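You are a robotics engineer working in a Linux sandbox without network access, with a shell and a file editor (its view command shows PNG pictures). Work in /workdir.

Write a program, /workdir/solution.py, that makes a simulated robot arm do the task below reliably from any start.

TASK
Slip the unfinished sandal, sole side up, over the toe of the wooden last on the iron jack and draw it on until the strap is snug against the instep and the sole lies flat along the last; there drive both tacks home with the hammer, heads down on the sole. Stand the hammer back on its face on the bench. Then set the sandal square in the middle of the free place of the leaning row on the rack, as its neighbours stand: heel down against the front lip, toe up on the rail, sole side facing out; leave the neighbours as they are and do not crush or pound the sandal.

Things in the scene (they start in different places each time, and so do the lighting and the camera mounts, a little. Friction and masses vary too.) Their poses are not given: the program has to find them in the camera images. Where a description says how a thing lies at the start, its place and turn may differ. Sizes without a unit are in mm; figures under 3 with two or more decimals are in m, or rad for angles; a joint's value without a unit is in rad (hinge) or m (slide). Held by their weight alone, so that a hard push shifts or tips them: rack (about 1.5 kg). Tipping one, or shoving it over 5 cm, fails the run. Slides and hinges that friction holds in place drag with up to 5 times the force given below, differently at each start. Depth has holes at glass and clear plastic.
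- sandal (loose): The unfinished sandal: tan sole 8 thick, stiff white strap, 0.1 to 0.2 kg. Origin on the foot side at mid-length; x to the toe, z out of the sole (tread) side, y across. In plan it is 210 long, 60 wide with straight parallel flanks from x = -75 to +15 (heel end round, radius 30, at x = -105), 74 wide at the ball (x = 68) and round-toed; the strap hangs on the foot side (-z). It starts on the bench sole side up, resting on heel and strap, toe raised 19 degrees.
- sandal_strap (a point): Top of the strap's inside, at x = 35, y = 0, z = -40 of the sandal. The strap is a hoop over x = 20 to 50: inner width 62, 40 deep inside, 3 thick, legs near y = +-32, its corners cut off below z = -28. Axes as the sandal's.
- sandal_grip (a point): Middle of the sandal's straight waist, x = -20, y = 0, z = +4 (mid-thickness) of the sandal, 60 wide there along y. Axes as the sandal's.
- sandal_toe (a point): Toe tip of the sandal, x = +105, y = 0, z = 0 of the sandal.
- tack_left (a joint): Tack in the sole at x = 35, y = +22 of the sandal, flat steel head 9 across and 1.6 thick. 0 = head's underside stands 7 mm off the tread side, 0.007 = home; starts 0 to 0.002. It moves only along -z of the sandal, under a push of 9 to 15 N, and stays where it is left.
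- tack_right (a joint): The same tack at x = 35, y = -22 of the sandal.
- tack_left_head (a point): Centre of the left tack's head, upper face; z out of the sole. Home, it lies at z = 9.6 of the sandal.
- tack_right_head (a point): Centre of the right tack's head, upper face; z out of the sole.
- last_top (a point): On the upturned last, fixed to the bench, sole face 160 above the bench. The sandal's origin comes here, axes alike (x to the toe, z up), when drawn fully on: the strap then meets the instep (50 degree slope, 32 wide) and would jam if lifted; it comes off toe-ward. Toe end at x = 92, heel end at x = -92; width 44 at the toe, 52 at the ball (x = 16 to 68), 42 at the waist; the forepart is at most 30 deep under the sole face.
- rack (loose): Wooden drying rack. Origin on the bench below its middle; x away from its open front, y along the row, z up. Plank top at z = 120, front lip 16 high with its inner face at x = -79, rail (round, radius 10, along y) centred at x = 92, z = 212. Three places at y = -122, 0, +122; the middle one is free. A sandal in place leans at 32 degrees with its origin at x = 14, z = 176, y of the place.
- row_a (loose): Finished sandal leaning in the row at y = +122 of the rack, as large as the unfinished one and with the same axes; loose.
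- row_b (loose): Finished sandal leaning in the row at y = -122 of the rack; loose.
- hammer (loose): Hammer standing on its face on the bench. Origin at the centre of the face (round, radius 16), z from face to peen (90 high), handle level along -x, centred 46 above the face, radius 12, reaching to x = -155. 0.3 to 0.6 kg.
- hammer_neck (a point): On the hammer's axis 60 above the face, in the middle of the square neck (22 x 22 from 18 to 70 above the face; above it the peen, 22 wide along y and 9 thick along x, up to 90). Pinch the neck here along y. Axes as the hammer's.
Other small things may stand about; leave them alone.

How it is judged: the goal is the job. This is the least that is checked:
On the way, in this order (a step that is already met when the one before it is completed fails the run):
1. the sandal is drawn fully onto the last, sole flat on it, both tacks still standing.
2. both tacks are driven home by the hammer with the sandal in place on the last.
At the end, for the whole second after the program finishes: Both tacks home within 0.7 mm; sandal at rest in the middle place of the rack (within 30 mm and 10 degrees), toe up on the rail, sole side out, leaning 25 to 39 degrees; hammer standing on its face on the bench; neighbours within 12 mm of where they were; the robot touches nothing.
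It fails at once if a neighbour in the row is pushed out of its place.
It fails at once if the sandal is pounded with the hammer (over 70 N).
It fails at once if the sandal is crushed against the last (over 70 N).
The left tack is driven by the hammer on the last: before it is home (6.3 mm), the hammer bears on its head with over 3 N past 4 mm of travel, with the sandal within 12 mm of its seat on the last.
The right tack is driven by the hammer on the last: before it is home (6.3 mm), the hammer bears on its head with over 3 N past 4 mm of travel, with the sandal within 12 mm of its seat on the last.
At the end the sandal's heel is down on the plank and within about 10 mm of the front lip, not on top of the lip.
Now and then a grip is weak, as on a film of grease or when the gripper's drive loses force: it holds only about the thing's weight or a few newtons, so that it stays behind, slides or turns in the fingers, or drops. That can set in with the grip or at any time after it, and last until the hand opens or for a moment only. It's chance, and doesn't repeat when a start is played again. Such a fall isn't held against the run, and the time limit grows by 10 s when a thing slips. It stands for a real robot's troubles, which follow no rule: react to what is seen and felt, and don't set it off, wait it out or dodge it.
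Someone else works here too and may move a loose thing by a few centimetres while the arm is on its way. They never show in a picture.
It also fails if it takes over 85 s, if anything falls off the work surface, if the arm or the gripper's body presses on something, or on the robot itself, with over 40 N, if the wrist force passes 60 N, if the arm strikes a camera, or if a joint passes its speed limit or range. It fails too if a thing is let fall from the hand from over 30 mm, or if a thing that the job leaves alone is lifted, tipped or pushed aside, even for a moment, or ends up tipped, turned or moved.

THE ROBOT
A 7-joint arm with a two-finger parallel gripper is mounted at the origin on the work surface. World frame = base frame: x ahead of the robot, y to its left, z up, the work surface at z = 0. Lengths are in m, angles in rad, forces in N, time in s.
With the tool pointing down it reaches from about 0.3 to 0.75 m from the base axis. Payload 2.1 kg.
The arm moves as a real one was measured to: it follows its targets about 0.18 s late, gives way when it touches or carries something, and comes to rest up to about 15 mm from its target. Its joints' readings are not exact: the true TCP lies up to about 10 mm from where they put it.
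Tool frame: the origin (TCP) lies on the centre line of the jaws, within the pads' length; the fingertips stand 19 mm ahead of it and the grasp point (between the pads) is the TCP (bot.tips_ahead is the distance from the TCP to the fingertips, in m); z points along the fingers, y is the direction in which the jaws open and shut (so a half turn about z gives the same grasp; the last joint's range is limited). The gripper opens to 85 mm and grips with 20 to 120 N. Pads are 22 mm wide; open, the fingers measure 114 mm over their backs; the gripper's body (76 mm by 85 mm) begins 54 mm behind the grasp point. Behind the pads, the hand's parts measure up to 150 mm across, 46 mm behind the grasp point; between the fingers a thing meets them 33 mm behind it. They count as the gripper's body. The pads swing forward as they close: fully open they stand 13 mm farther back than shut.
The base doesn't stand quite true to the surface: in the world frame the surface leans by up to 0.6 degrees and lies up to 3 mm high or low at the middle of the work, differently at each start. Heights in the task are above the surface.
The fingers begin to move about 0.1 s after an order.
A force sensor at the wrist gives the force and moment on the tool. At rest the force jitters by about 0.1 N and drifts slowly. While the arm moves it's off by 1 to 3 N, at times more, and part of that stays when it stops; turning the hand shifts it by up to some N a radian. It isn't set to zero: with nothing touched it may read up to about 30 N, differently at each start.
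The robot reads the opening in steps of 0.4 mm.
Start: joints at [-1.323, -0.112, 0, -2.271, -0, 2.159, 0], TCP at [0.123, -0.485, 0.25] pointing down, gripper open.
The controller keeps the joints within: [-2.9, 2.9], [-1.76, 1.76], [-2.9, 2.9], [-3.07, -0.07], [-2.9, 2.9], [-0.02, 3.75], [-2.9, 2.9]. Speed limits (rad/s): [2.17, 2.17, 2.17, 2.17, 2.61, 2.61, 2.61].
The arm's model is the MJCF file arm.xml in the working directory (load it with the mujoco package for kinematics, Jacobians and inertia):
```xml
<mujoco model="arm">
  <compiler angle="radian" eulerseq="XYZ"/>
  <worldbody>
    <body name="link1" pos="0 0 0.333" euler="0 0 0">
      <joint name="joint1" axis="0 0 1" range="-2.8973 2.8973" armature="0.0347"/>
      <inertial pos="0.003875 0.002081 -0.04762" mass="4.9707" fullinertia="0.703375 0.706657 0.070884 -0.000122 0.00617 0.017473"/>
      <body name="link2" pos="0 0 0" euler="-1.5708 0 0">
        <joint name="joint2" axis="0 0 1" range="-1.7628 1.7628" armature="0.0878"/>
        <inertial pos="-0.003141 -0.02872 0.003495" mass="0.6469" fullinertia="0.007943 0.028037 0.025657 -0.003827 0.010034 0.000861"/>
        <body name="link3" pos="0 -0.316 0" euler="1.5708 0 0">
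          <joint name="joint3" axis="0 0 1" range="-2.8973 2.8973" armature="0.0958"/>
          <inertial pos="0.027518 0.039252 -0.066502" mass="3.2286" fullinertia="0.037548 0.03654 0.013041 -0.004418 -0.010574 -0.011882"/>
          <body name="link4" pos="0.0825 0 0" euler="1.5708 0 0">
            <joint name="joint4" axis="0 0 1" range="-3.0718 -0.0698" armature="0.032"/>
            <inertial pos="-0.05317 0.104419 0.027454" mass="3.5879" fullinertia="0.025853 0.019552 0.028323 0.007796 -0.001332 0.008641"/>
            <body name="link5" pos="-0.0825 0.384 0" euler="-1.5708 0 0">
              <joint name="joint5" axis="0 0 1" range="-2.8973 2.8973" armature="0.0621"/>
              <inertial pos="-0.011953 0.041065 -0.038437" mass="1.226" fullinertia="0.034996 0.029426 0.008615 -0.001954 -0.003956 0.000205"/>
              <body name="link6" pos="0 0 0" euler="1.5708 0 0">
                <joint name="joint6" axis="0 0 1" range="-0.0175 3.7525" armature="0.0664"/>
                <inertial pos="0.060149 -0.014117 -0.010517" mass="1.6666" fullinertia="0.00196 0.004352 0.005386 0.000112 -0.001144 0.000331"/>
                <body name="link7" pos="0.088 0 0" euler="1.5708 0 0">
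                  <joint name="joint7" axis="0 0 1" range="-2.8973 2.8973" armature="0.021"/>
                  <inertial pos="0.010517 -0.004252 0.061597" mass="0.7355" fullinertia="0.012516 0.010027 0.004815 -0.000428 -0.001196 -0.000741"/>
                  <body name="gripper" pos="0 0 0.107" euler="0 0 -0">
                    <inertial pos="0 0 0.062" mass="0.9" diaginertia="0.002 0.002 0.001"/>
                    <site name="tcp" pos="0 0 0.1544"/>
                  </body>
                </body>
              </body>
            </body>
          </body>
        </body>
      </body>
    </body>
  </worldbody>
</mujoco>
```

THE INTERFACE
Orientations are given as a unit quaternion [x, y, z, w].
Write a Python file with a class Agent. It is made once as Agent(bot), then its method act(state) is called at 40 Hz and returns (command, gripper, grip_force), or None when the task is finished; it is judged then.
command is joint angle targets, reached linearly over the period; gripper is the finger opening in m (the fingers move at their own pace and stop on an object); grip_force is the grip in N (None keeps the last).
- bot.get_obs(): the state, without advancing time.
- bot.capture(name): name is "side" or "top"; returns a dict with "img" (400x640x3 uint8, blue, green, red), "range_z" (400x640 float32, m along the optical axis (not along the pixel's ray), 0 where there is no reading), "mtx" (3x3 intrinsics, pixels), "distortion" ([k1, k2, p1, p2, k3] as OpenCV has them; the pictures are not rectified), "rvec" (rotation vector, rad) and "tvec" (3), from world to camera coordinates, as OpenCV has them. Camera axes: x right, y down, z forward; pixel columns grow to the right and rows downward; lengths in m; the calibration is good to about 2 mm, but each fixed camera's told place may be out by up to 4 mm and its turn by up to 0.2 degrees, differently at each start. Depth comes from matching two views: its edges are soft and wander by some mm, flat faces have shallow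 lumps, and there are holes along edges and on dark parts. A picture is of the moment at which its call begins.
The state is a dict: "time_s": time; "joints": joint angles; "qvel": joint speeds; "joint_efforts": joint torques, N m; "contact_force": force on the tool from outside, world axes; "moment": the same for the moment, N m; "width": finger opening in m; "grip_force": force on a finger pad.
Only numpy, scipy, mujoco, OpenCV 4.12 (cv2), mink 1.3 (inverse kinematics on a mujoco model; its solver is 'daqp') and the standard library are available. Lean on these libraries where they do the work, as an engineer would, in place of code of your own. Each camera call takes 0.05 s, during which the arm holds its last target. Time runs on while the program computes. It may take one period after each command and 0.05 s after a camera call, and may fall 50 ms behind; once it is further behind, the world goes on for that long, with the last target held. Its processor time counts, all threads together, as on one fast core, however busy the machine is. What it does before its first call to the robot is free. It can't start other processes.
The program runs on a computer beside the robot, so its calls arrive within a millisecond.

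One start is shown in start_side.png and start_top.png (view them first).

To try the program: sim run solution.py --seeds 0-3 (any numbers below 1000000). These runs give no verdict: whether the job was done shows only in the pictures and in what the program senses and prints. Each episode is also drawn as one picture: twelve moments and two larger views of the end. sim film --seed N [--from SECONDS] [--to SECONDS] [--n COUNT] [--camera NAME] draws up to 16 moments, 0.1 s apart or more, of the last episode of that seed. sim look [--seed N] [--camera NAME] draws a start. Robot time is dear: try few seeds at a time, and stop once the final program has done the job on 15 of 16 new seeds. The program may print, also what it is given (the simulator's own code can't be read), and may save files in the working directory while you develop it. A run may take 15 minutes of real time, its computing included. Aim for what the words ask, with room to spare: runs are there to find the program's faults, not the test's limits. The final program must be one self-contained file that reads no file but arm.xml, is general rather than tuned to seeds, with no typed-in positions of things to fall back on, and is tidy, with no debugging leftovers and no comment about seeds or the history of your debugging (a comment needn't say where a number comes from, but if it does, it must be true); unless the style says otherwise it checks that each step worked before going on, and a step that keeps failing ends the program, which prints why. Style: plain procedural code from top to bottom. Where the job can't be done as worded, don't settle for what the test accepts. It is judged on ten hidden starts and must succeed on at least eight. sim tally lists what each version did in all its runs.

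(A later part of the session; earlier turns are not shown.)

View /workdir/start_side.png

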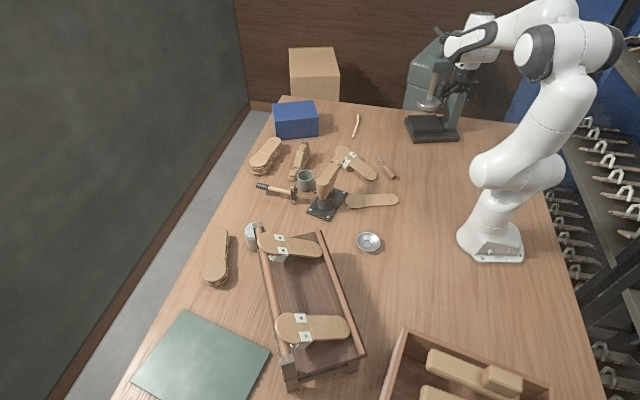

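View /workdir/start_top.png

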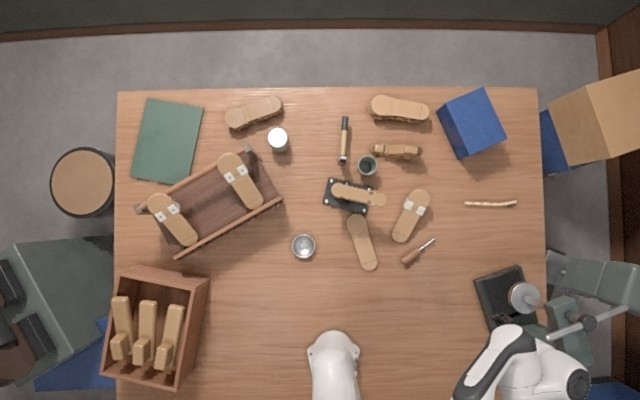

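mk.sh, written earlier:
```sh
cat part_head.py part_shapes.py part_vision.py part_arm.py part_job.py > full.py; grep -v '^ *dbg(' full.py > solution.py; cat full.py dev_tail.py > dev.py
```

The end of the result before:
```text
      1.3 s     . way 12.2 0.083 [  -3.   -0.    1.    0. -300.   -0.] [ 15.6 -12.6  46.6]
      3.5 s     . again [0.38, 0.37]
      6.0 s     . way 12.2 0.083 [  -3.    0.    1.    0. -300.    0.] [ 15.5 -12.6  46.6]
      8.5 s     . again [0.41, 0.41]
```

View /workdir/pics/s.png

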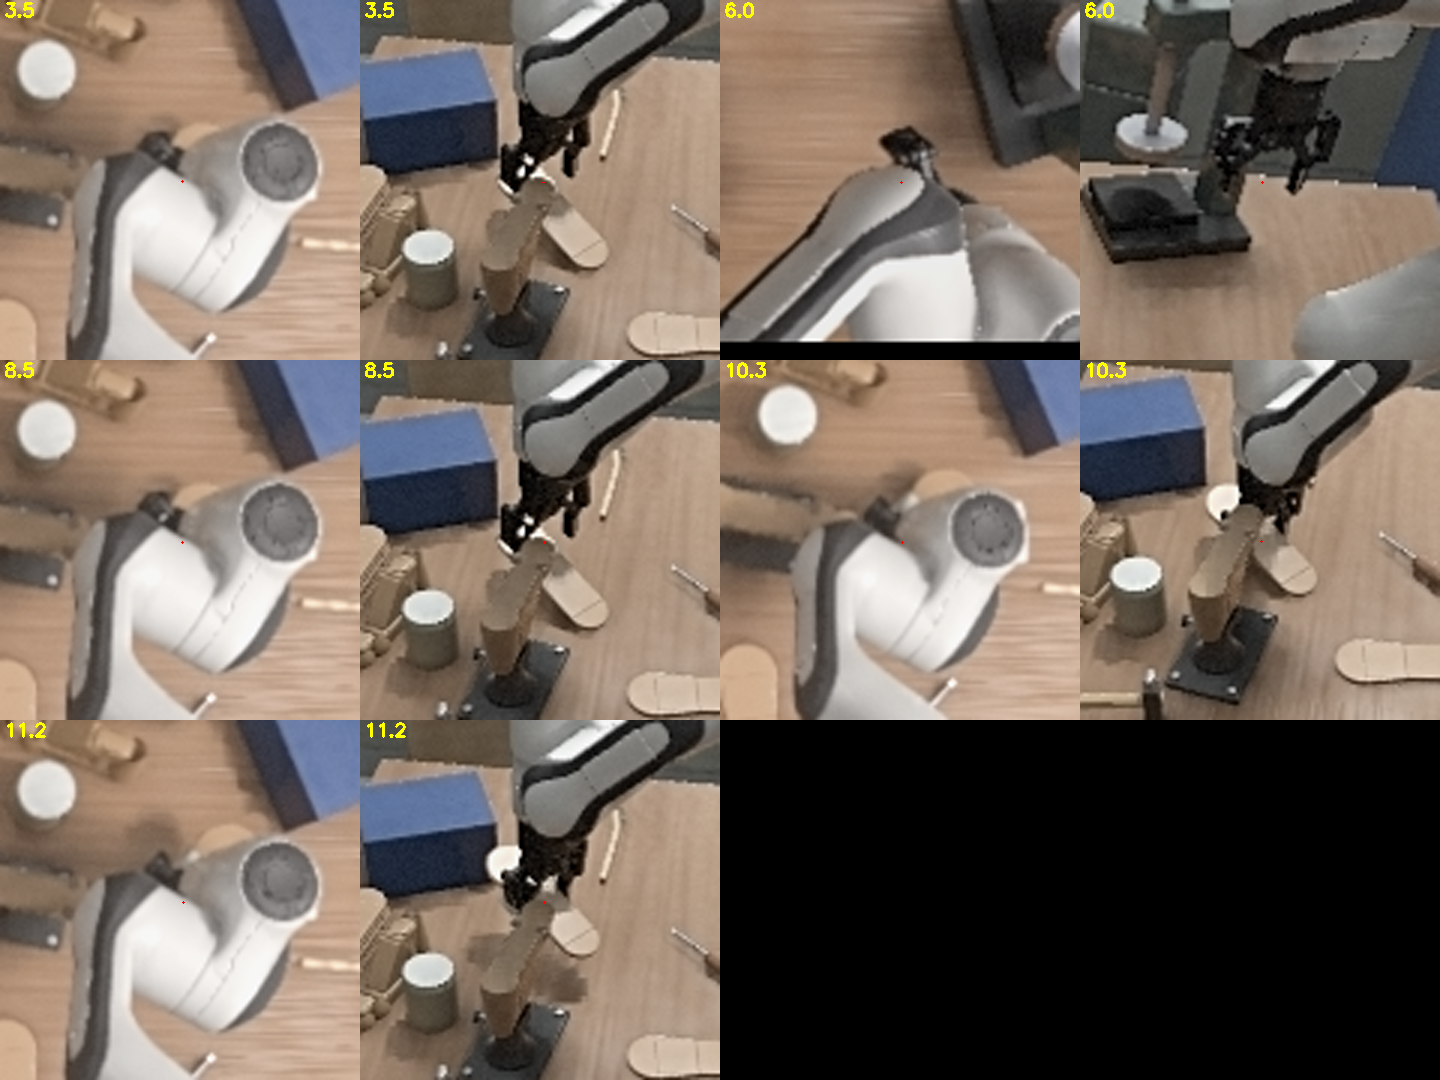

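```bash
cd /workdir && cat > e14.py <<'EOF'
from ed import *
ed('part_job.py','if score < 0.4:','if score < 0.2:','see_held(r, views, HAMMER)','see_held(r, views, RAISED_HAMMER)',
'''    """Look at the hammer in the hand and follow any small slip; a Setback if the grip has failed. Returns the views."""''',
'''    """Look at the hammer in the hand and follow a small slip; a Setback if the grip has failed. Returns the views."""''',
'''    slack = (0.008, 0.005, 0.006, 0.004, 0.08, 0.02) if thing is SANDAL else (0.006, 0.003, 0.004, 0.004, 0.08, 0.015)
''','''    slack = (0.008, 0.005, 0.006, 0.004, 0.08, 0.02) if thing is SANDAL else (0.006, 0.003, 0.004, 0.004, 0.08, 0.015)
''')
s=open('part_shapes.py').read()
a=s.index("HAMMER = shape(");b=s.index("SANDAL_AT_REST")
s=s[:a]+'''
def hammer_outline(grip_polarity, shaft_samples):
    return np.vstack([line((-155, -8, 46), (-155, 8, 46), 5, (-1, 0, 0), grip_polarity),
                      line((-106, -7, 50), (-106, 7, 50), 5, (1, 0, 0), -1),
                      line((-12, -7, 50), (-12, 7, 50), 2, (-1, 0, 0), -1),
                      line((0, 0, 20), (0, 0, 40), 4, (1, 0, 0), -1, radius=12),
                      line((0, 0, 20), (0, 0, 32), 3, (-1, 0, 0), -1, radius=12),
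                      arc((0, 0, 1), 16, 0, 345, 24, -1, underneath=True),
                      both_sides(line((-151, 0, 46), (-110, 0, 46), 10, (0, 1, 0), grip_polarity, radius=12),
                                 line((-100, 0, 46), (-25, 0, 46), shaft_samples, (0, 1, 0), 1, radius=9))])


HAMMER_GRIP = grid((-148, -136, -124, -112), (-4, 4), (46,))
HAMMER_SHAFT = grid(range(-98, -30, 12), (0,), (46,))
HAMMER = shape(
    hammer_outline(-1, 4),
    face=np.vstack([grid((-145, -125, -105, -85, -65, -45, -25), (0,), (52,)), grid((-3, 3), (0,), (80,))]),
    air=np.vstack([grid((-140, -95, -50, 0), (-28, 28), (46,)), grid((-175, 35), (0,), (46,))]),
    dark=np.vstack([HAMMER_GRIP, grid((0,), (0,), (15, 25, 35, 45))]),
    pale=np.vstack([grid((-98, -85, -70, -167), (0,), (46,)), grid((-140, -120), (-26, 26), (46,)),
                    grid((-26, 26), (0,), (12,))]))
# Off the bench, the grip may show against things darker than itself.
RAISED_HAMMER = shape(hammer_outline(0, 6), face=HAMMER.points["face"], grey=HAMMER_GRIP, wood=HAMMER_SHAFT,
                      pale=HAMMER_SHAFT)

'''+s[b:]
open('part_shapes.py','w').write(s)
EOF
python e14.py; sh mk.sh; python -m pyflakes solution.py 2>&1 | head; awk 'length>120{print FILENAME": "FNR": "length}' solution.py; grep -n "dbg\|least\b" solution.py
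python - <<'EOF'
import ast,re
s=open('/workdir/solution.py').read();t=ast.parse(s)
names=[n.name for n in t.body if isinstance(n,(ast.FunctionDef,ast.ClassDef))]+[x.id for n in t.body if isinstance(n,ast.Assign) for x in n.targets if isinstance(x,ast.Name)]
print([n for n in names if len(re.findall(r'\b'+n+r'\b',s))<2])
for f in ast.walk(t):
    if isinstance(f,ast.FunctionDef):
        st={n.id for n in ast.walk(f) if isinstance(n,ast.Name) and isinstance(n.ctx,ast.Store)}|{a.arg for a in f.args.args};ld={n.id for n in ast.walk(f) if isinstance(n,ast.Name) and isinstance(n.ctx,ast.Load)}
        if st-ld-{'_'}: print(f.name,st-ld)
print([a for a in set(re.findall(r'\br\.(\w+)',s)) if len(re.findall(r'\b'+a+r'\b',s))<2])
L=s.split('\n')
for i,l in enumerate(L):
    if l.startswith(('def ','class ')) and not (L[i-1]=='' and (L[i-2]=='' or L[i-2].startswith('# ---'))): print('spacing',i+1,l)
    if l=='' and L[i-1]=='' and L[i-2]=='': print('3 blanks',i)
    if l.startswith('# ---') and not(L[i-1]=='' and L[i-2]==''): print('hdr',i)
EOF
mkf(){ (cat dev.py; echo "FAULT=$2"; cat fault_tail.py) > f_$1.py; }
mkf d "(('press_tack',),0.3,99,6)"
mkf a "(('hammer_tacks','move'),0.3,1.2,4)"
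(sim run dev.py --seeds 60,16 > fb.txt &  sim run f_a.py --seeds 33 > fa.txt & sim run f_d.py --seeds 36 > fd.txt & wait); for f in a b d; do echo == $f; cut -c1-170 f$f.txt | grep -v "way \|again\|now\|FAULT \["; done
```

```text
685:    """The least distance from the points to a body on straight legs through the poses."""
['Agent']
[]
== a
seed 33: ran (60.31 s, 0.41 s of it while the program computed)
  peaks (forces smoothed over 0.04 s; joint_speed as a share of its limit): {'wrist_N': 24.04, 'joint_speed': 0.78}; upsets: ['sandal was moved 18 mm at 2.1 s']
  printed:
    log 428
      0.0 s     . sandal 0.89
      0.0 s     . last 0.87
      0.0 s     . rack 0.89
      0.0 s     . hammer 0.54
      3.1 s  the sandal has been moved
      5.7 s     . pinched [ 20.   -2.8   0.7  -8.3 119.3  -1.3]
      6.5 s     . held [1.38, 1.24, 1.24] change [  0.4  -0.5  -3.3   3.5 -21.7  -1.3] least grip 13
      8.8 s     . held [0.87, 0.72, 0.72] change [  1.6   0.1   1.8  -9.7 -23.6   0.3] least grip 64
     10.9 s     . touch [120.1   0.    0.2  -1.7   0.3  -1. ]
     14.7 s     . snug True [ 0.1  0.2  1.4 -1.1  0.1  0.4]
     17.7 s     . on last 1.68 [ 2.4 -1.   0.  -6.9  0.  -0. ]
     17.7 s  the sandal is on the last
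     18.7 s     . hammer moved 0.7 2
     20.7 s     . pinched [    0.4    -0.6   -68.7 -3142.9     0.2     0.1]
     21.4 s     . held [0.81, 0.67, 0.69] change [-1.  -1.2 -1.4 -7.3 19.   0.2] least grip 65
     22.9 s  FAULT off
     23.3 s     . held [0.6, 0.67, 0.76] change [  16.1   -1.    -3.2  -27.8 -333.    -1.7] least grip 2
     23.3 s  the hammer is slipping in the fingers
     25.3 s     . held [0.81, 1.12, 1.1] change [-19.1   1.4  -4.5  18.1 189.6  -0.4] least grip 109
     25.3 s  the hammer is slipping in the fingers
     26.7 s     . stood -2.3
     28.1 s     . on last 1.41 [ 2.4 -1.3  0.  -3.8  0.  -0. ]
     28.8 s     . hammer moved 1.4 9
     30.8 s     . pinched [    0.3    -0.5   -68.7 -3144.5     0.4     0.4]
     31.5 s     . held [0.91, 0.77, 0.7] change [-0.6 -0.1 -0.7 -4.6  8.3  0.2] least grip 108
     33.5 s     . held [1.12, 1.0, 1.07] change [-2.3 -0.1 -0.8  0.7 18.2 -0. ] least grip 108
     35.8 s     . pressed travel 6.8 end -1.6 load 26.1 grip 110
     35.8 s  the left tack is home
     36.8 s     . held [1.16, 1.01, 1.01] change [-2.5  0.7 -2.2 -0.2 26.3 -0.2] least grip 108
     39.1 s     . pressed travel 6.2 end -0.2 load 26.1 grip 111
     39.1 s  the right tack is home
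     41.1 s     . held [1.0, 0.82, 0.85] change [-0.5  0.4 -3.1 -4.8  9.5  0. ] least grip 108
     42.4 s     . stood 1.8
     43.7 s     . on last 1.67 [ 2.4 -1.   0.  -5.9  0.  -0. ]
     43.7 s  the hammer stands on the bench
     52.4 s     . held [1.31, 1.15, 1.16] change [  0.7   2.2   3.1   2.8 -26.3  -0.3] least grip 64
     53.4 s     . held [1.27, 1.1, 1.14] change [-0.7 -0.5 -0.3  6.5 -4.1 -0.8] least grip 64
     56.0 s     . plank [-67.7  -0.2 120.2]
     57.4 s     . lip [-74.9  -0.5 121.4]
     58.9 s     . placed 1.60 [ 14.   -0.2 175.8   1.2 560.  -13.4]
     58.9 s  the sandal stands in the row
seed 33 drawn, picture: /workdir/pics/film_89_33.png
1 run
== b
seed 60: ran (50.08 s, 0.28 s of it while the program computed)
  peaks (forces smoothed over 0.04 s; joint_speed as a share of its limit): {'wrist_N': 22.32, 'joint_speed': 0.77}
  printed:
    log 5616
      0.0 s     . sandal 0.88
      0.0 s     . last 0.79
      0.0 s     . rack 0.88
      0.0 s     . hammer 0.61
      5.1 s     . pinched [  2.6  -1.7  -1.   -6.6 299.4  -0.5]
      6.0 s     . held [0.49, 0.33, 0.33] change [  1.   -0.5  -0.8  -7.8 -26.5   0.8] least grip 64
      8.1 s     . held [0.81, 0.65, 0.67] change [-2.6  1.3  0.5 -2.9 39.6  0.2] least grip 64
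     10.3 s     . touch [120.   -0.2   1.5  -0.3  -0.4  -1.1]
     14.3 s     . snug True [-6.1  0.3  1.4 -1.2  1.4  0.7]
     17.3 s     . on last 1.53 [ 1.5 -0.3 -0.   1.8 -0.   0. ]
     17.3 s  the sandal is on the last
     18.3 s     . hammer moved 0.6 4
     20.3 s     . pinched [   0.2    0.4  -68.7 3135.1    0.2    0. ]
     21.0 s     . held [0.72, 0.59, 0.56] change [ -1.7   1.4  -5.  -11.2  40.3   0.2] least grip 64
     23.0 s     . held [1.17, 1.02, 0.98] change [-1.  -2.5 -3.6  2.4  2.4  0.1] least grip 108
     25.3 s     . pressed travel 7.8 end -0.6 load 26.2 grip 111
     25.3 s  the left tack is home
     26.4 s     . held [1.08, 0.93, 0.95] change [-1.8 -2.2 -3.   7.5 16.6  0. ] least grip 108
     28.8 s     . pressed travel 7.4 end -0.1 load 26.0 grip 111
     28.8 s  the right tack is home
     30.7 s     . held [0.79, 0.68, 0.65] change [ 0.2 -0.6 -0.9  1.3 -9.1  0.2] least grip 108
     32.0 s     . stood 0.9
     33.3 s     . on last 0.94 [ 1.6 -0.5  0.  -0.6  0.   0. ]
     33.3 s  the hammer stands on the bench
     42.3 s     . held [1.21, 1.07, 1.07] change [ -1.4  -1.1   2.9  -9.2 -86.7  -0.9] least grip 27
     43.2 s     . held [1.36, 1.21, 1.2] change [-0.9  0.6  0.4  2.4 -6.8  1.5] least grip 64
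     45.8 s     . plank [-67.9  -0.  120.6]
     47.2 s     . lip [-75.3  -0.  121.7]
     48.7 s     . placed 1.63 [ 14.1   0.  177.    4.5 563.3 -11.1]
     48.7 s  the sandal stands in the row
seed 16: ran (49.38 s, 0.18 s of it while the program computed)
  peaks (forces smoothed over 0.04 s; joint_speed as a share of its limit): {'wrist_N': 22.7, 'joint_speed': 0.77}; upsets: ['sandal was moved 20 mm at 2.0 s']
  printed:
    log 3718
      0.0 s     . sandal 0.89
      0.0 s     . last 0.74
      0.0 s     . rack 0.88
      0.0 s     . hammer 0.71
      3.1 s  the sandal has been moved
      5.7 s     . pinched [48.6 -2.  -6.  24.6 -1.1  8.9]
      6.5 s     . held [1.41, 1.27, 1.26] change [ 0.4  1.6  2.6 -0.   7.3 -0.1] least grip 64
      9.1 s     . held [0.93, 0.78, 0.78] change [  4.    0.3  -7.1 -23.5  10.5   0.7] least grip 64
     11.2 s     . touch [120.1   0.   -0.3  -0.7   0.7   0.1]
     14.7 s     . snug True [ 0.4  0.   0.1 -0.5  0.5  0.6]
     17.3 s     . on last 0.95 [ 5.4  0.3  0.  14.5  0.  -0. ]
     17.3 s  the sandal is on the last
     18.3 s     . hammer moved 1.0 3
     20.4 s     . pinched [    0.4    -3.5   -68.8 -3142.7     0.8    -0.1]
     21.0 s     . held [0.63, 0.47, 0.33] change [-0.3 -0.9  2.1  2.  -5.8  0.3] least grip 64
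     22.8 s     . held [0.85, 0.63, 0.7] change [-0.6  0.6  2.3 -4.9 -7.3  0.2] least grip 108
     25.1 s     . pressed travel 6.6 end -1.2 load 26.4 grip 110
     25.1 s  the left tack is home
     26.2 s     . held [0.89, 0.72, 0.74] change [-1.3  1.4  1.9 -7.7 -3.2  0.4] least grip 108
     28.5 s     . pressed travel 6.8 end -0.1 load 26.5 grip 110
     28.5 s  the right tack is home
     30.3 s     . held [0.65, 0.48, 0.49] change [ -0.   -0.2   0.4  -1.6 -15.    0.3] least grip 107
     31.6 s     . stood 1.4
     32.9 s     . on last 0.92 [ 5.7  0.5  0.  15.3  0.  -0. ]
     32.9 s  the hammer stands on the bench
     41.4 s     . held [1.24, 1.08, 1.09] change [  -4.4   -1.     0.9   -8.4 -103.7   -1. ] least grip 23
     42.4 s     . held [1.32, 1.17, 1.17] change [-0.7  0.3 -0.5  4.  -5.8  0.6] least grip 64
     45.0 s     . plank [-67.5   0.1 119.4]
     46.5 s     . lip [-75.5   0.1 120.6]
     48.0 s     . placed 1.63 [ 13.7  -0.  175.5  -3.  555.4  -9. ]
     48.0 s  the sandal stands in the row
seed 16 drawn, picture: /workdir/pics/film_88_16.png
seed 60 drawn, picture: /workdir/pics/film_88_60.png
2 run
== d
seed 36: ran (59.31 s, 0.31 s of it while the program computed)
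  peaks (forces smoothed over 0.04 s; joint_speed as a share of its limit): {'wrist_N': 22.27, 'joint_speed': 0.78}
  printed:
    log 5381
      0.0 s     . sandal 0.88
      0.0 s     . last 0.79
      0.0 s     . rack 0.88
      0.0 s     . hammer 0.79
      4.6 s     . pinched [19.4 -1.6 -1.6 12.  -1.1  4.2]
      5.4 s     . held [1.34, 1.19, 1.19] change [  0.2   1.4   1.1 -10.4 -14.3   0.1] least grip 64
      8.1 s     . held [0.89, 0.74, 0.74] change [ 2.5 -3.  -0.7 12.6 -7.7 -0. ] least grip 64
     10.1 s     . touch [120.1  -0.1   1.4  -0.7   0.3  -0.3]
     13.5 s     . snug True [ 1.5 -0.1  1.7 -0.8  0.8  0.2]
     15.7 s     . on last 1.47 [  2.   -0.9   0.  -12.4   0.   -0. ]
     15.7 s  the sandal is on the last
     16.7 s     . hammer moved 0.4 3
     18.7 s     . pinched [   -0.2    -3.4   -68.9 -3140.9     1.2     0.4]
     19.4 s     . held [0.74, 0.62, 0.61] change [ 0.2 -0.6 -0.  -0.4  0.4  0.4] least grip 64
     21.2 s     . held [0.87, 0.71, 0.55] change [ 0.9 -0.8 -1.4  1.3 -0.7  0.1] least grip 108
     24.0 s     . pressed travel 24.0 end -18.3 load 18.4 grip 7
     24.0 s  the hammer is sliding up between the fingers
     25.8 s     . held [0.65, 0.55, 0.51] change [  2.6  -2.1  -2.8   5.8 -28.3   0.3] least grip 2
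     25.8 s  the hammer is slipping in the fingers
     27.1 s     . stood 0.1
     27.1 s  FAULT off
     28.4 s     . on last 1.15 [  1.8  -0.9   0.  -12.3  -0.    0. ]
     28.9 s     . hammer moved 0.4 3
     31.0 s     . pinched [    0.9    -1.8   -68.8 -3138.1     0.4     0.6]
     31.6 s     . held [0.8, 0.65, 0.65] change [-0.4 -0.4 -0.5  0.5 13.8  0.4] least grip 6
     33.5 s     . held [0.8, 0.57, 0.66] change [ 0.4 -0.9 -2.8  6.5 26.4 -0.3] least grip 108
     35.8 s     . pressed travel 1.0 end -1.5 load 26.4 grip 110
     35.8 s  the left tack is home
     36.9 s     . held [1.0, 0.85, 0.75] change [ 0.3  0.6 -2.1 -3.9  8.7  0. ] least grip 108
     39.3 s     . pressed travel 8.0 end -0.3 load 26.3 grip 110
     39.3 s  the right tack is home
     41.1 s     . held [0.77, 0.64, 0.63] change [ 0.1 -0.6 -3.5  2.9 11.7  0.2] least grip 108
     42.4 s     . stood 1.9
     43.7 s     . on last 1.21 [ 1.8 -1.   0.  -8.4 -0.  -0. ]
     43.7 s  the hammer stands on the bench
     51.3 s     . held [1.12, 0.98, 0.96] change [ 5.2 -0.9 -0.3 -3.4 -5.2  1.3] least grip 64
     52.3 s     . held [1.21, 1.06, 1.06] change [-0.9 -0.5 -0.1  3.6 -9.8 -0.2] least grip 64
     55.1 s     . plank [-67.7  -0.  118.5]
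     56.4 s     . lip [-74.2  -0.1 119.7]
     57.9 s     . placed 1.55 [ 14.2   0.4 175.3   2.2 562.7  -8.7]
     57.9 s  the sandal stands in the row
seed 36 drawn, picture: /workdir/pics/film_86_36.png
1 run
```

```bash
cd /workdir && python pl.py 5616 35 43.5; cp pics/t.png pics/t1.png; python pl.py 3718 35 43; sim tally | tail -12
```

View /workdir/pics/t1.png

View /workdir/pics/t.png

```text
version 18, f_a.py: 1 runs, on seeds 33; peak wrist force 18 N, highest fall 101 mm, largest shift of a thing to be left alone 0 mm
version 19, f_c.py: 1 runs, on seeds 35; peak wrist force 24 N, highest fall 38 mm, largest shift of a thing to be left alone 0 mm
version 20, f_d.py: 1 runs, on seeds 36; peak wrist force 22 N, highest fall 0 mm, largest shift of a thing to be left alone 0 mm
version 21, f_b.py: 1 runs, on seeds 34; peak wrist force 24 N, highest fall 4 mm, largest shift of a thing to be left alone 0 mm
version 22, f_d.py: 1 runs, on seeds 36; peak wrist force 22 N, highest fall 104 mm, largest shift of a thing to be left alone 64 mm
version 23, f_c.py: 1 runs, on seeds 37; peak wrist force 22 N, highest fall 0 mm, largest shift of a thing to be left alone 0 mm
version 24, f_b.py: 1 runs, on seeds 34; peak wrist force 24 N, highest fall 2 mm, largest shift of a thing to be left alone 0 mm
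version 25, dev.py: 1 runs, on seeds 60; peak wrist force 22 N, highest fall 0 mm, largest shift of a thing to be left alone 0 mm
version 26, dev.py: 2 runs, on seeds 16,60; peak wrist force 23 N, highest fall 1 mm, largest shift of a thing to be left alone 6 mm
version 27, f_d.py: 1 runs, on seeds 36; peak wrist force 22 N, highest fall 0 mm, largest shift of a thing to be left alone 0 mm
version 28, f_a.py: 1 runs, on seeds 33; peak wrist force 24 N, highest fall 0 mm, largest shift of a thing to be left alone 0 mm
The program as it stands hasn't run.
```

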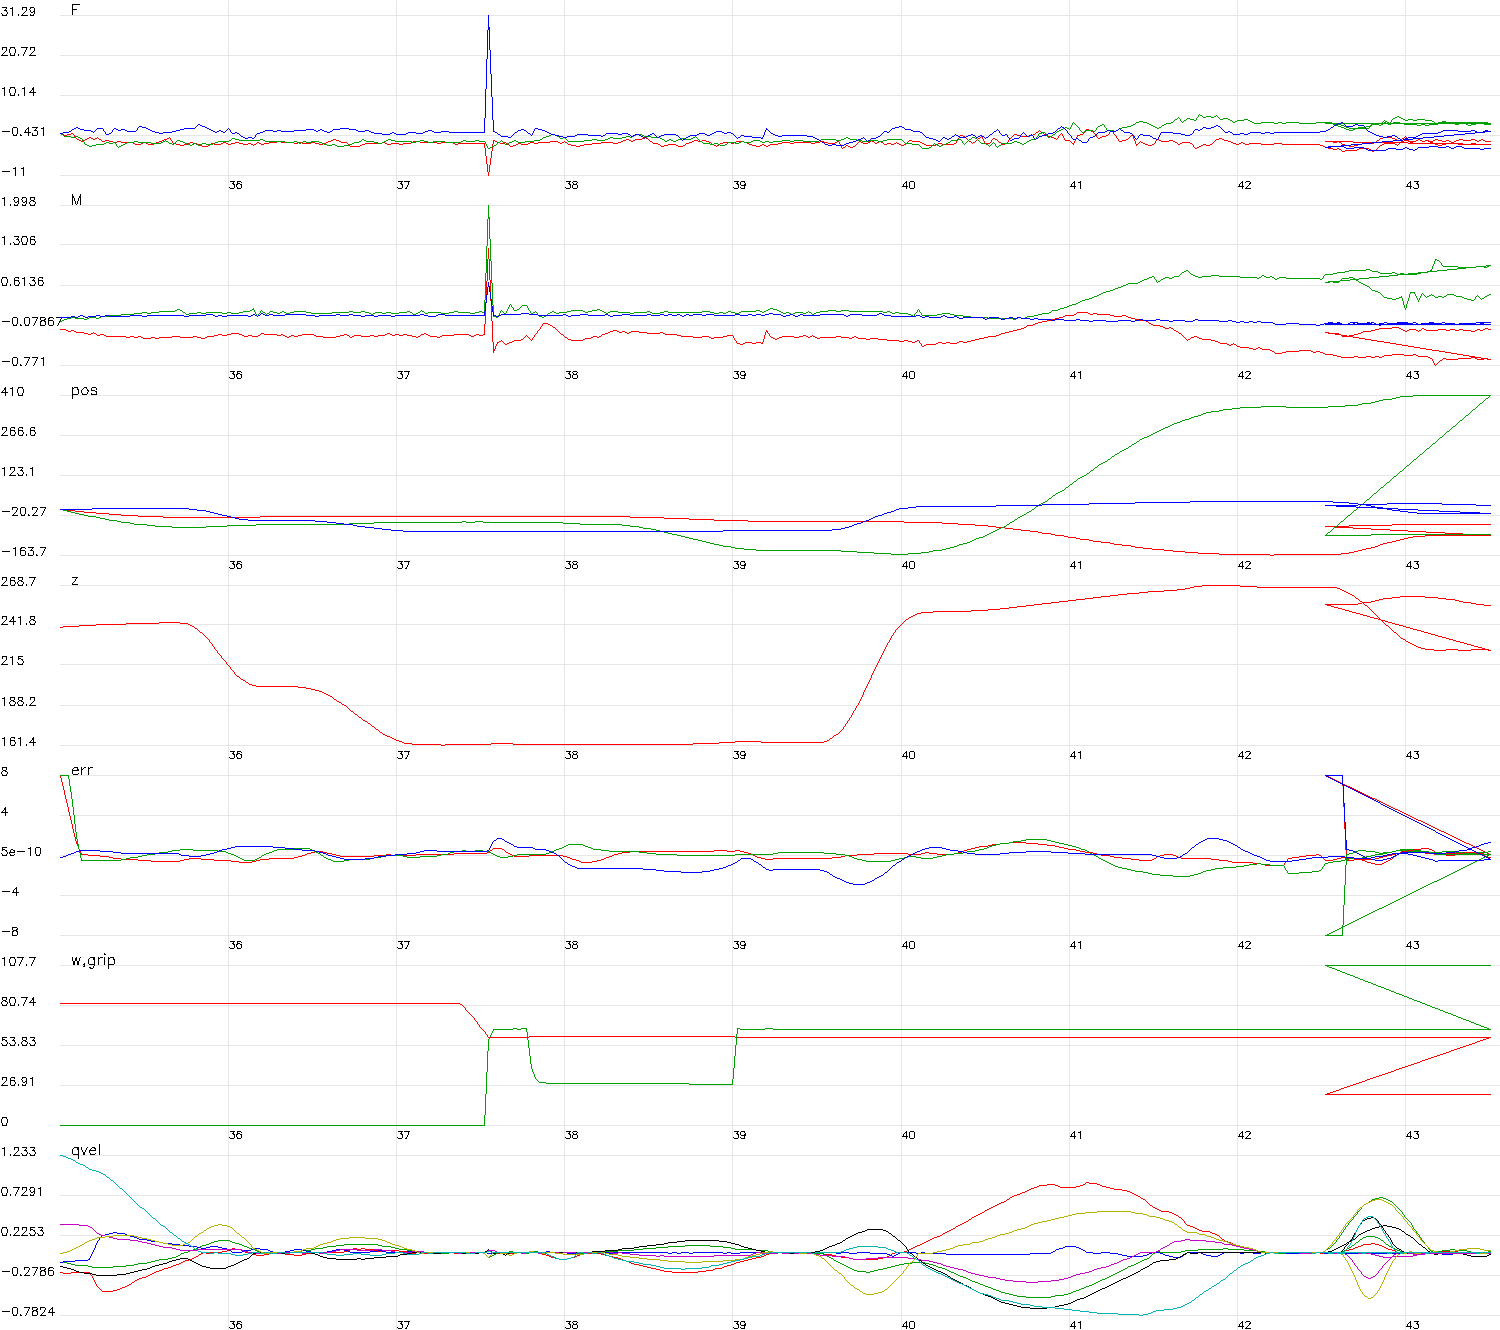

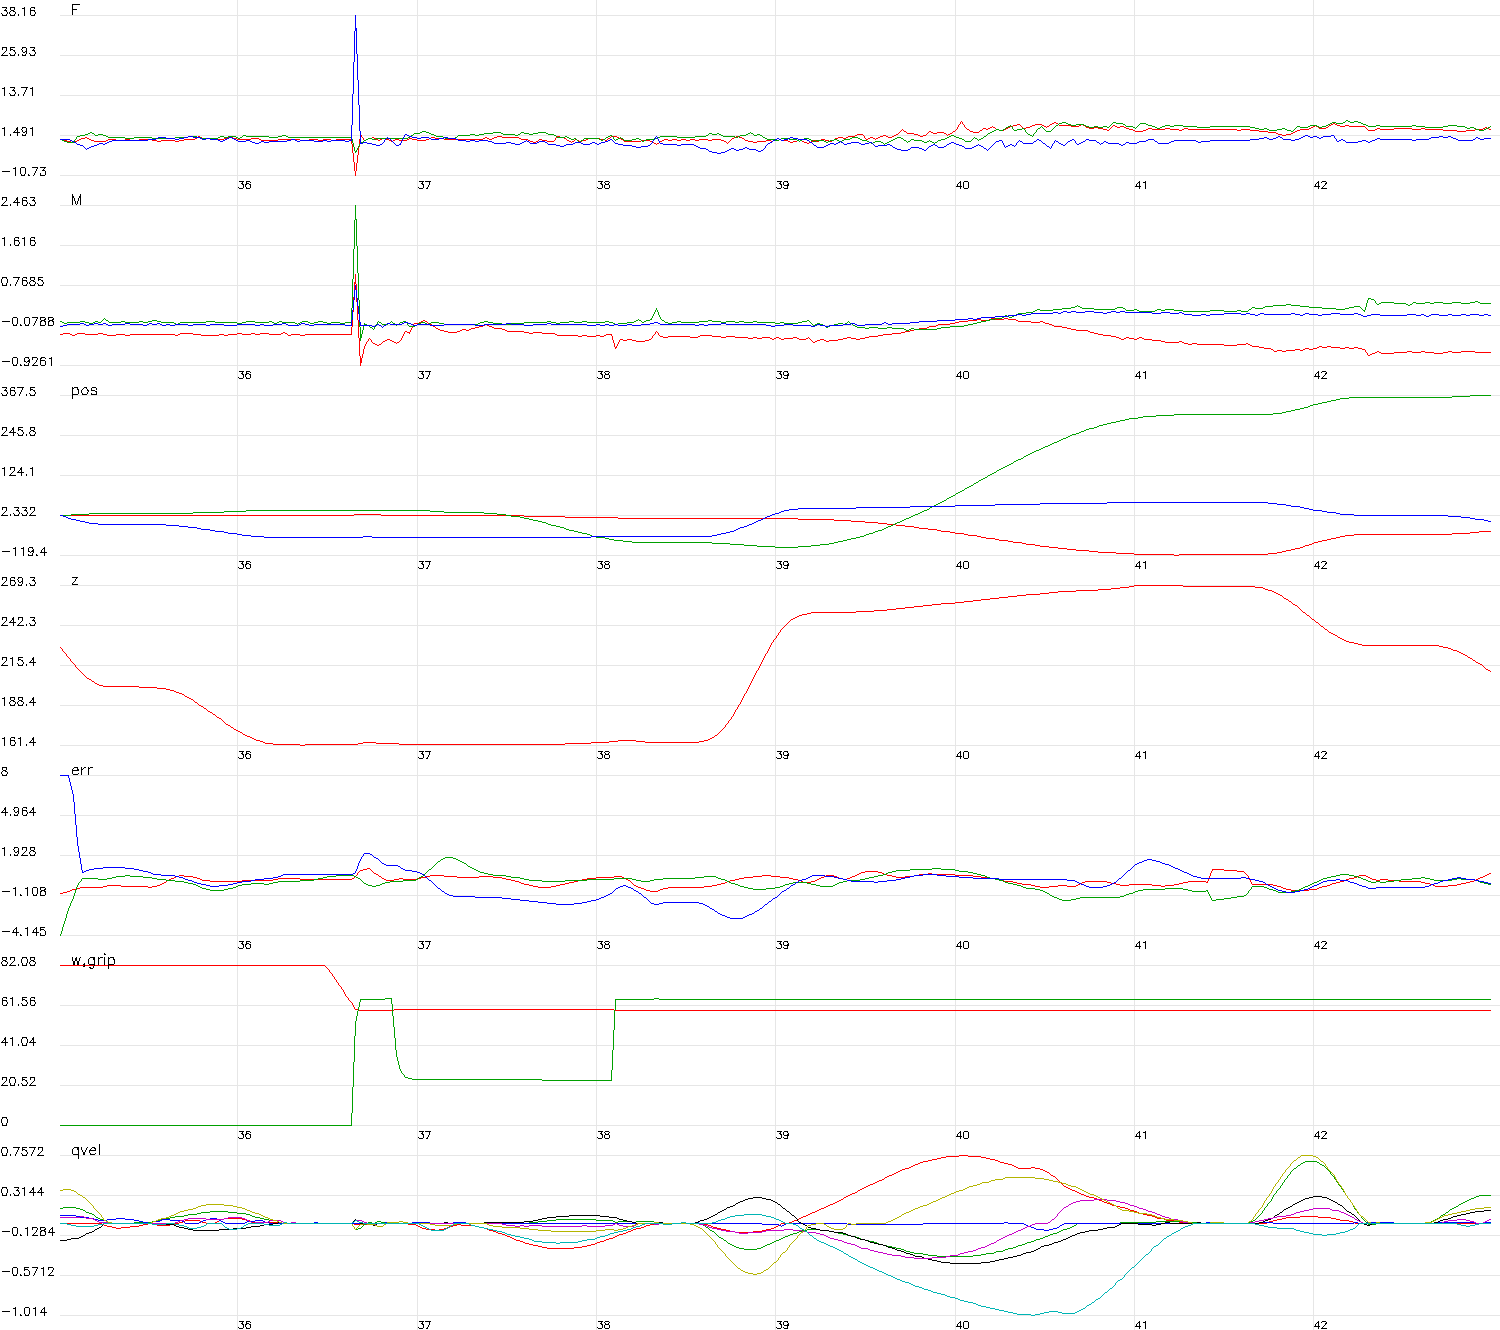

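```bash
cd /workdir && grep "way\|again" fb.txt | sed -n '9,14p'; cat > t7.py <<'EOF'
from ov import *
T,C,S=load(sys.argv[1]);r=[];lv=C[4][4]['levels'];p=C[6][4]['sandal'][:3,3]
for i in [0]+list(range(4,14,2)):
    j=2 if i==0 else i+1
    V=[make_view([C[k][1]],lv[C[k][0]]) for k in(i,j)]
    r.append(np.hstack([crop(C[k],v,p,h=55,s=4) for k,v in zip((i,j),V)]))
sheet(r,2)
EOF
python t7.py 3718; python pl.py 3718 2 10
```

View /workdir/pics/s.png

View /workdir/pics/t.png

```text
      3.1 s     . again [1.2, 1.18]
      3.1 s     . way 1.6 0.07 [-48.   0.   5.   0.  -0.  -0.] [-10.2   6.3  36. ]
      4.2 s     . again [1.14, 1.14]
     15.2 s     . way 16.0 0.05 [  -0.     0.    68.  3141.6    0.    -0. ] [ 0.  0. 60.]
     17.3 s     . way 16.0 0.05 [  -0.     0.    68.  3141.6    0.    -0. ] [ 0.  0. 60.]
     18.3 s     . again [0.81, 0.81, 0.32]
```

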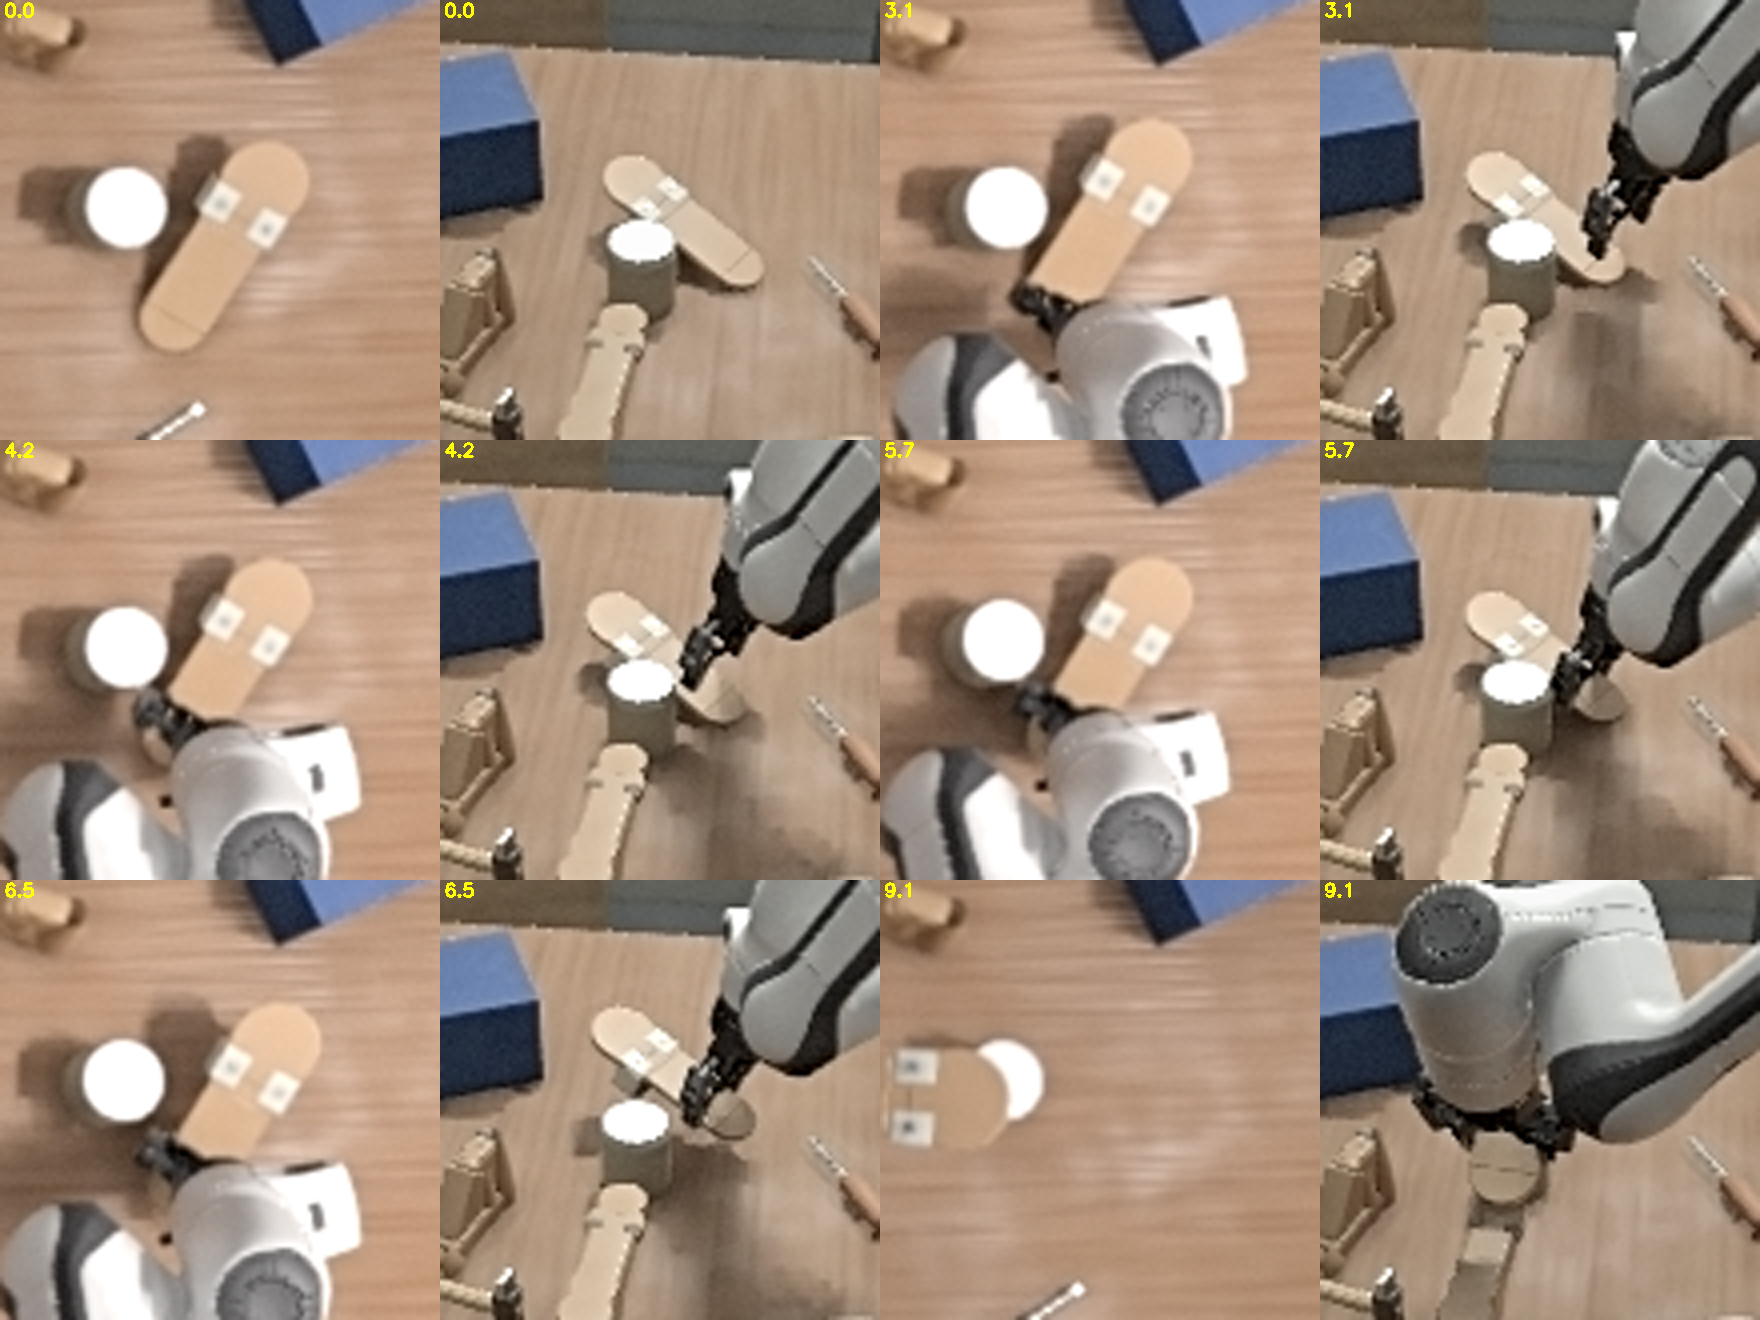

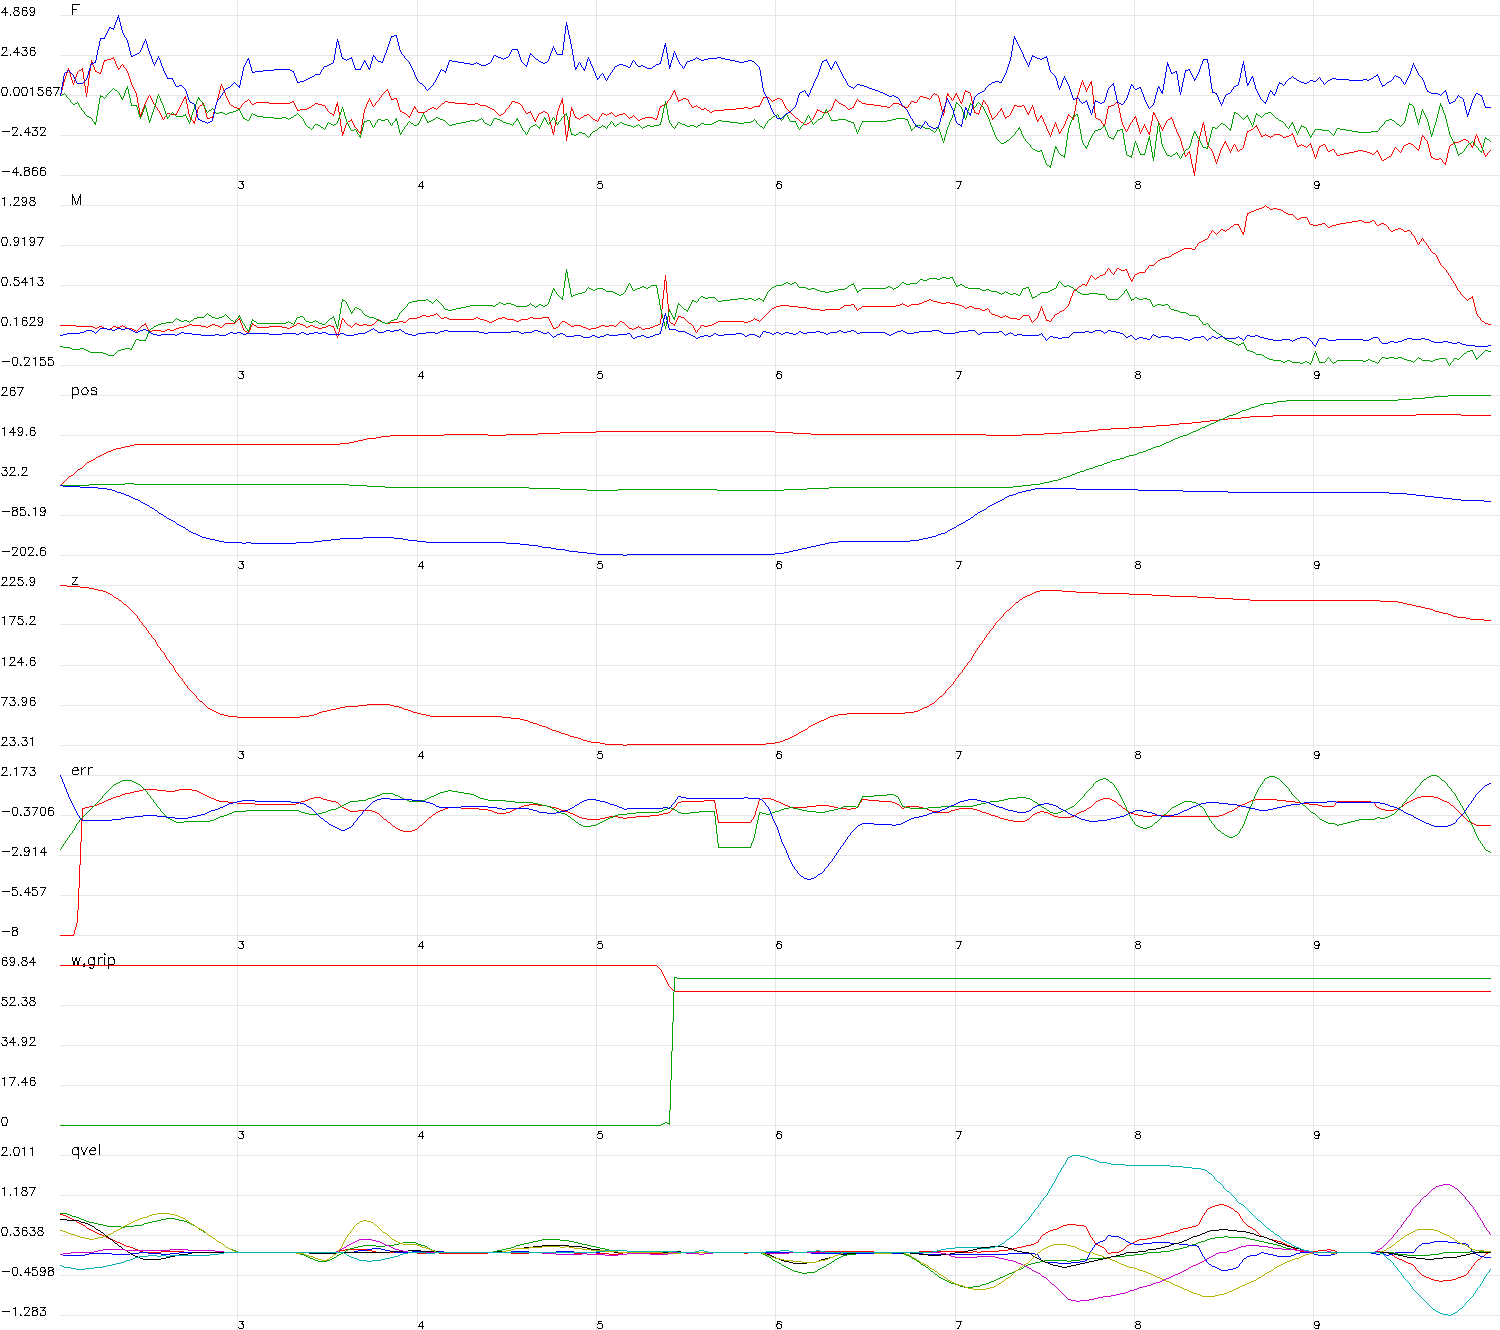

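```bash
cd /workdir && cat > t8.py <<'EOF'
from lay import *
np.set_printoptions(precision=1)
r=robot(16);T,C,S=load('3718');r.sandal=C[6][4]['sandal'];P=r.clutter[np.linalg.norm(r.clutter[:,:2]-r.sandal[:2,3],axis=1)<.2]
def q_of(goal):
    b=np.arctan2(goal[1,3],goal[0,3]);s=mink.Configuration(r.model,np.array([b,.3,0,-2.2,0,2.5,b-coordinates(goal)[3]]))
    for _ in range(6): solve_step(r,s,goal,r.limits[:1])
    return s.q
for x,z in((-.035,.002),(-.048,.005),(-.058,.007),(-.066,.010)):
  for lean in(-.3,-.12,0,.15,.3):
    g=r.sandal@pose(x=x,z=z,lean=lean);print(x,lean,suits_wrist(r,g),q_of(g)[[2,4,5]].round(2).tolist(),np.array([clearance(hand_body(o),[g],P) for o in(.083,.07)])*1e3)
g=r.sandal@pose(x=-.048,z=.005);L=apply(inv(g),P);d=distances(hand_body(.07),L);print(L[np.argsort(d)[:4]]*1e3,P[np.argsort(d)[:4]]*1e3)
tin=P[(P[:,2]>.03)&(np.linalg.norm(P[:,:2]-P[d.argmin(),:2],axis=1)<.08)]
im=np.full((600,1200,3),255,np.uint8);c=tin[:,:2].mean(0)
for p in tin:
    cv2.circle(im,tuple(((p[:2]-c)*5000+300).astype(int).tolist()),3,(int(p[2]*2500),0,255-int(p[2]*2500)),-1);cv2.circle(im,(int(900+(p[0]-c[0])*5000),int(590-p[2]*5000)),3,(0,0,0),-1)
cv2.imwrite('pics/s.png',im)
EOF
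python t8.py
```

View /workdir/pics/s.png

```text
-0.035 -0.3 True [-0.0, -0.03, 2.56] [-4.7  1.8]
-0.035 -0.12 True [0.0, 0.01, 2.86] [-4.7  1.8]
-0.035 0 True [0.03, 0.07, 3.06] [-3.4  2.3]
-0.035 0.15 False [0.09, -0.12, 3.32] [-0.8  4.4]
-0.035 0.3 False [0.04, -0.2, 3.57] [0.5 6.2]
-0.048 -0.3 True [-0.0, -0.03, 2.59] [-3.4  1.8]
-0.048 -0.12 True [0.0, 0.02, 2.88] [-2.1  4.3]
-0.048 0 True [0.03, 0.08, 3.09] [-0.8  5.7]
-0.048 0.15 False [0.09, -0.14, 3.34] [1.8 7.2]
-0.048 0.3 False [0.04, -0.2, 3.6] [3.1 8.7]
-0.058 -0.3 True [-0.0, -0.03, 2.61] [-2.1  4.4]
-0.058 -0.12 True [0.0, 0.02, 2.91] [0.5 6.2]
-0.058 0 False [0.04, 0.09, 3.11] [1.8 7.9]
-0.058 0.15 False [0.08, -0.16, 3.36] [3.1 9.5]
-0.058 0.3 False [0.03, -0.2, 3.62] [4.  9.9]
-0.066 -0.3 True [-0.0, -0.03, 2.62] [0.5 5.7]
-0.066 -0.12 True [0.0, 0.02, 2.92] [1.8 8.3]
-0.066 0 False [0.05, 0.1, 3.12] [3.1 9.6]
-0.066 0.15 False [0.08, -0.17, 3.38] [ 4.4 10.3]
-0.066 0.3 False [0.03, -0.2, 3.64] [ 6.6 11.9]
[[17.9 73.7 53.8]
 [23.1 72.4 52. ]
 [12.7 75.  55.6]
 [21.1 75.8 52.7]] [[ 528. -316.   80.]
 [ 532. -320.   80.]
 [ 524. -312.   80.]
 [ 532. -316.   80.]]
```

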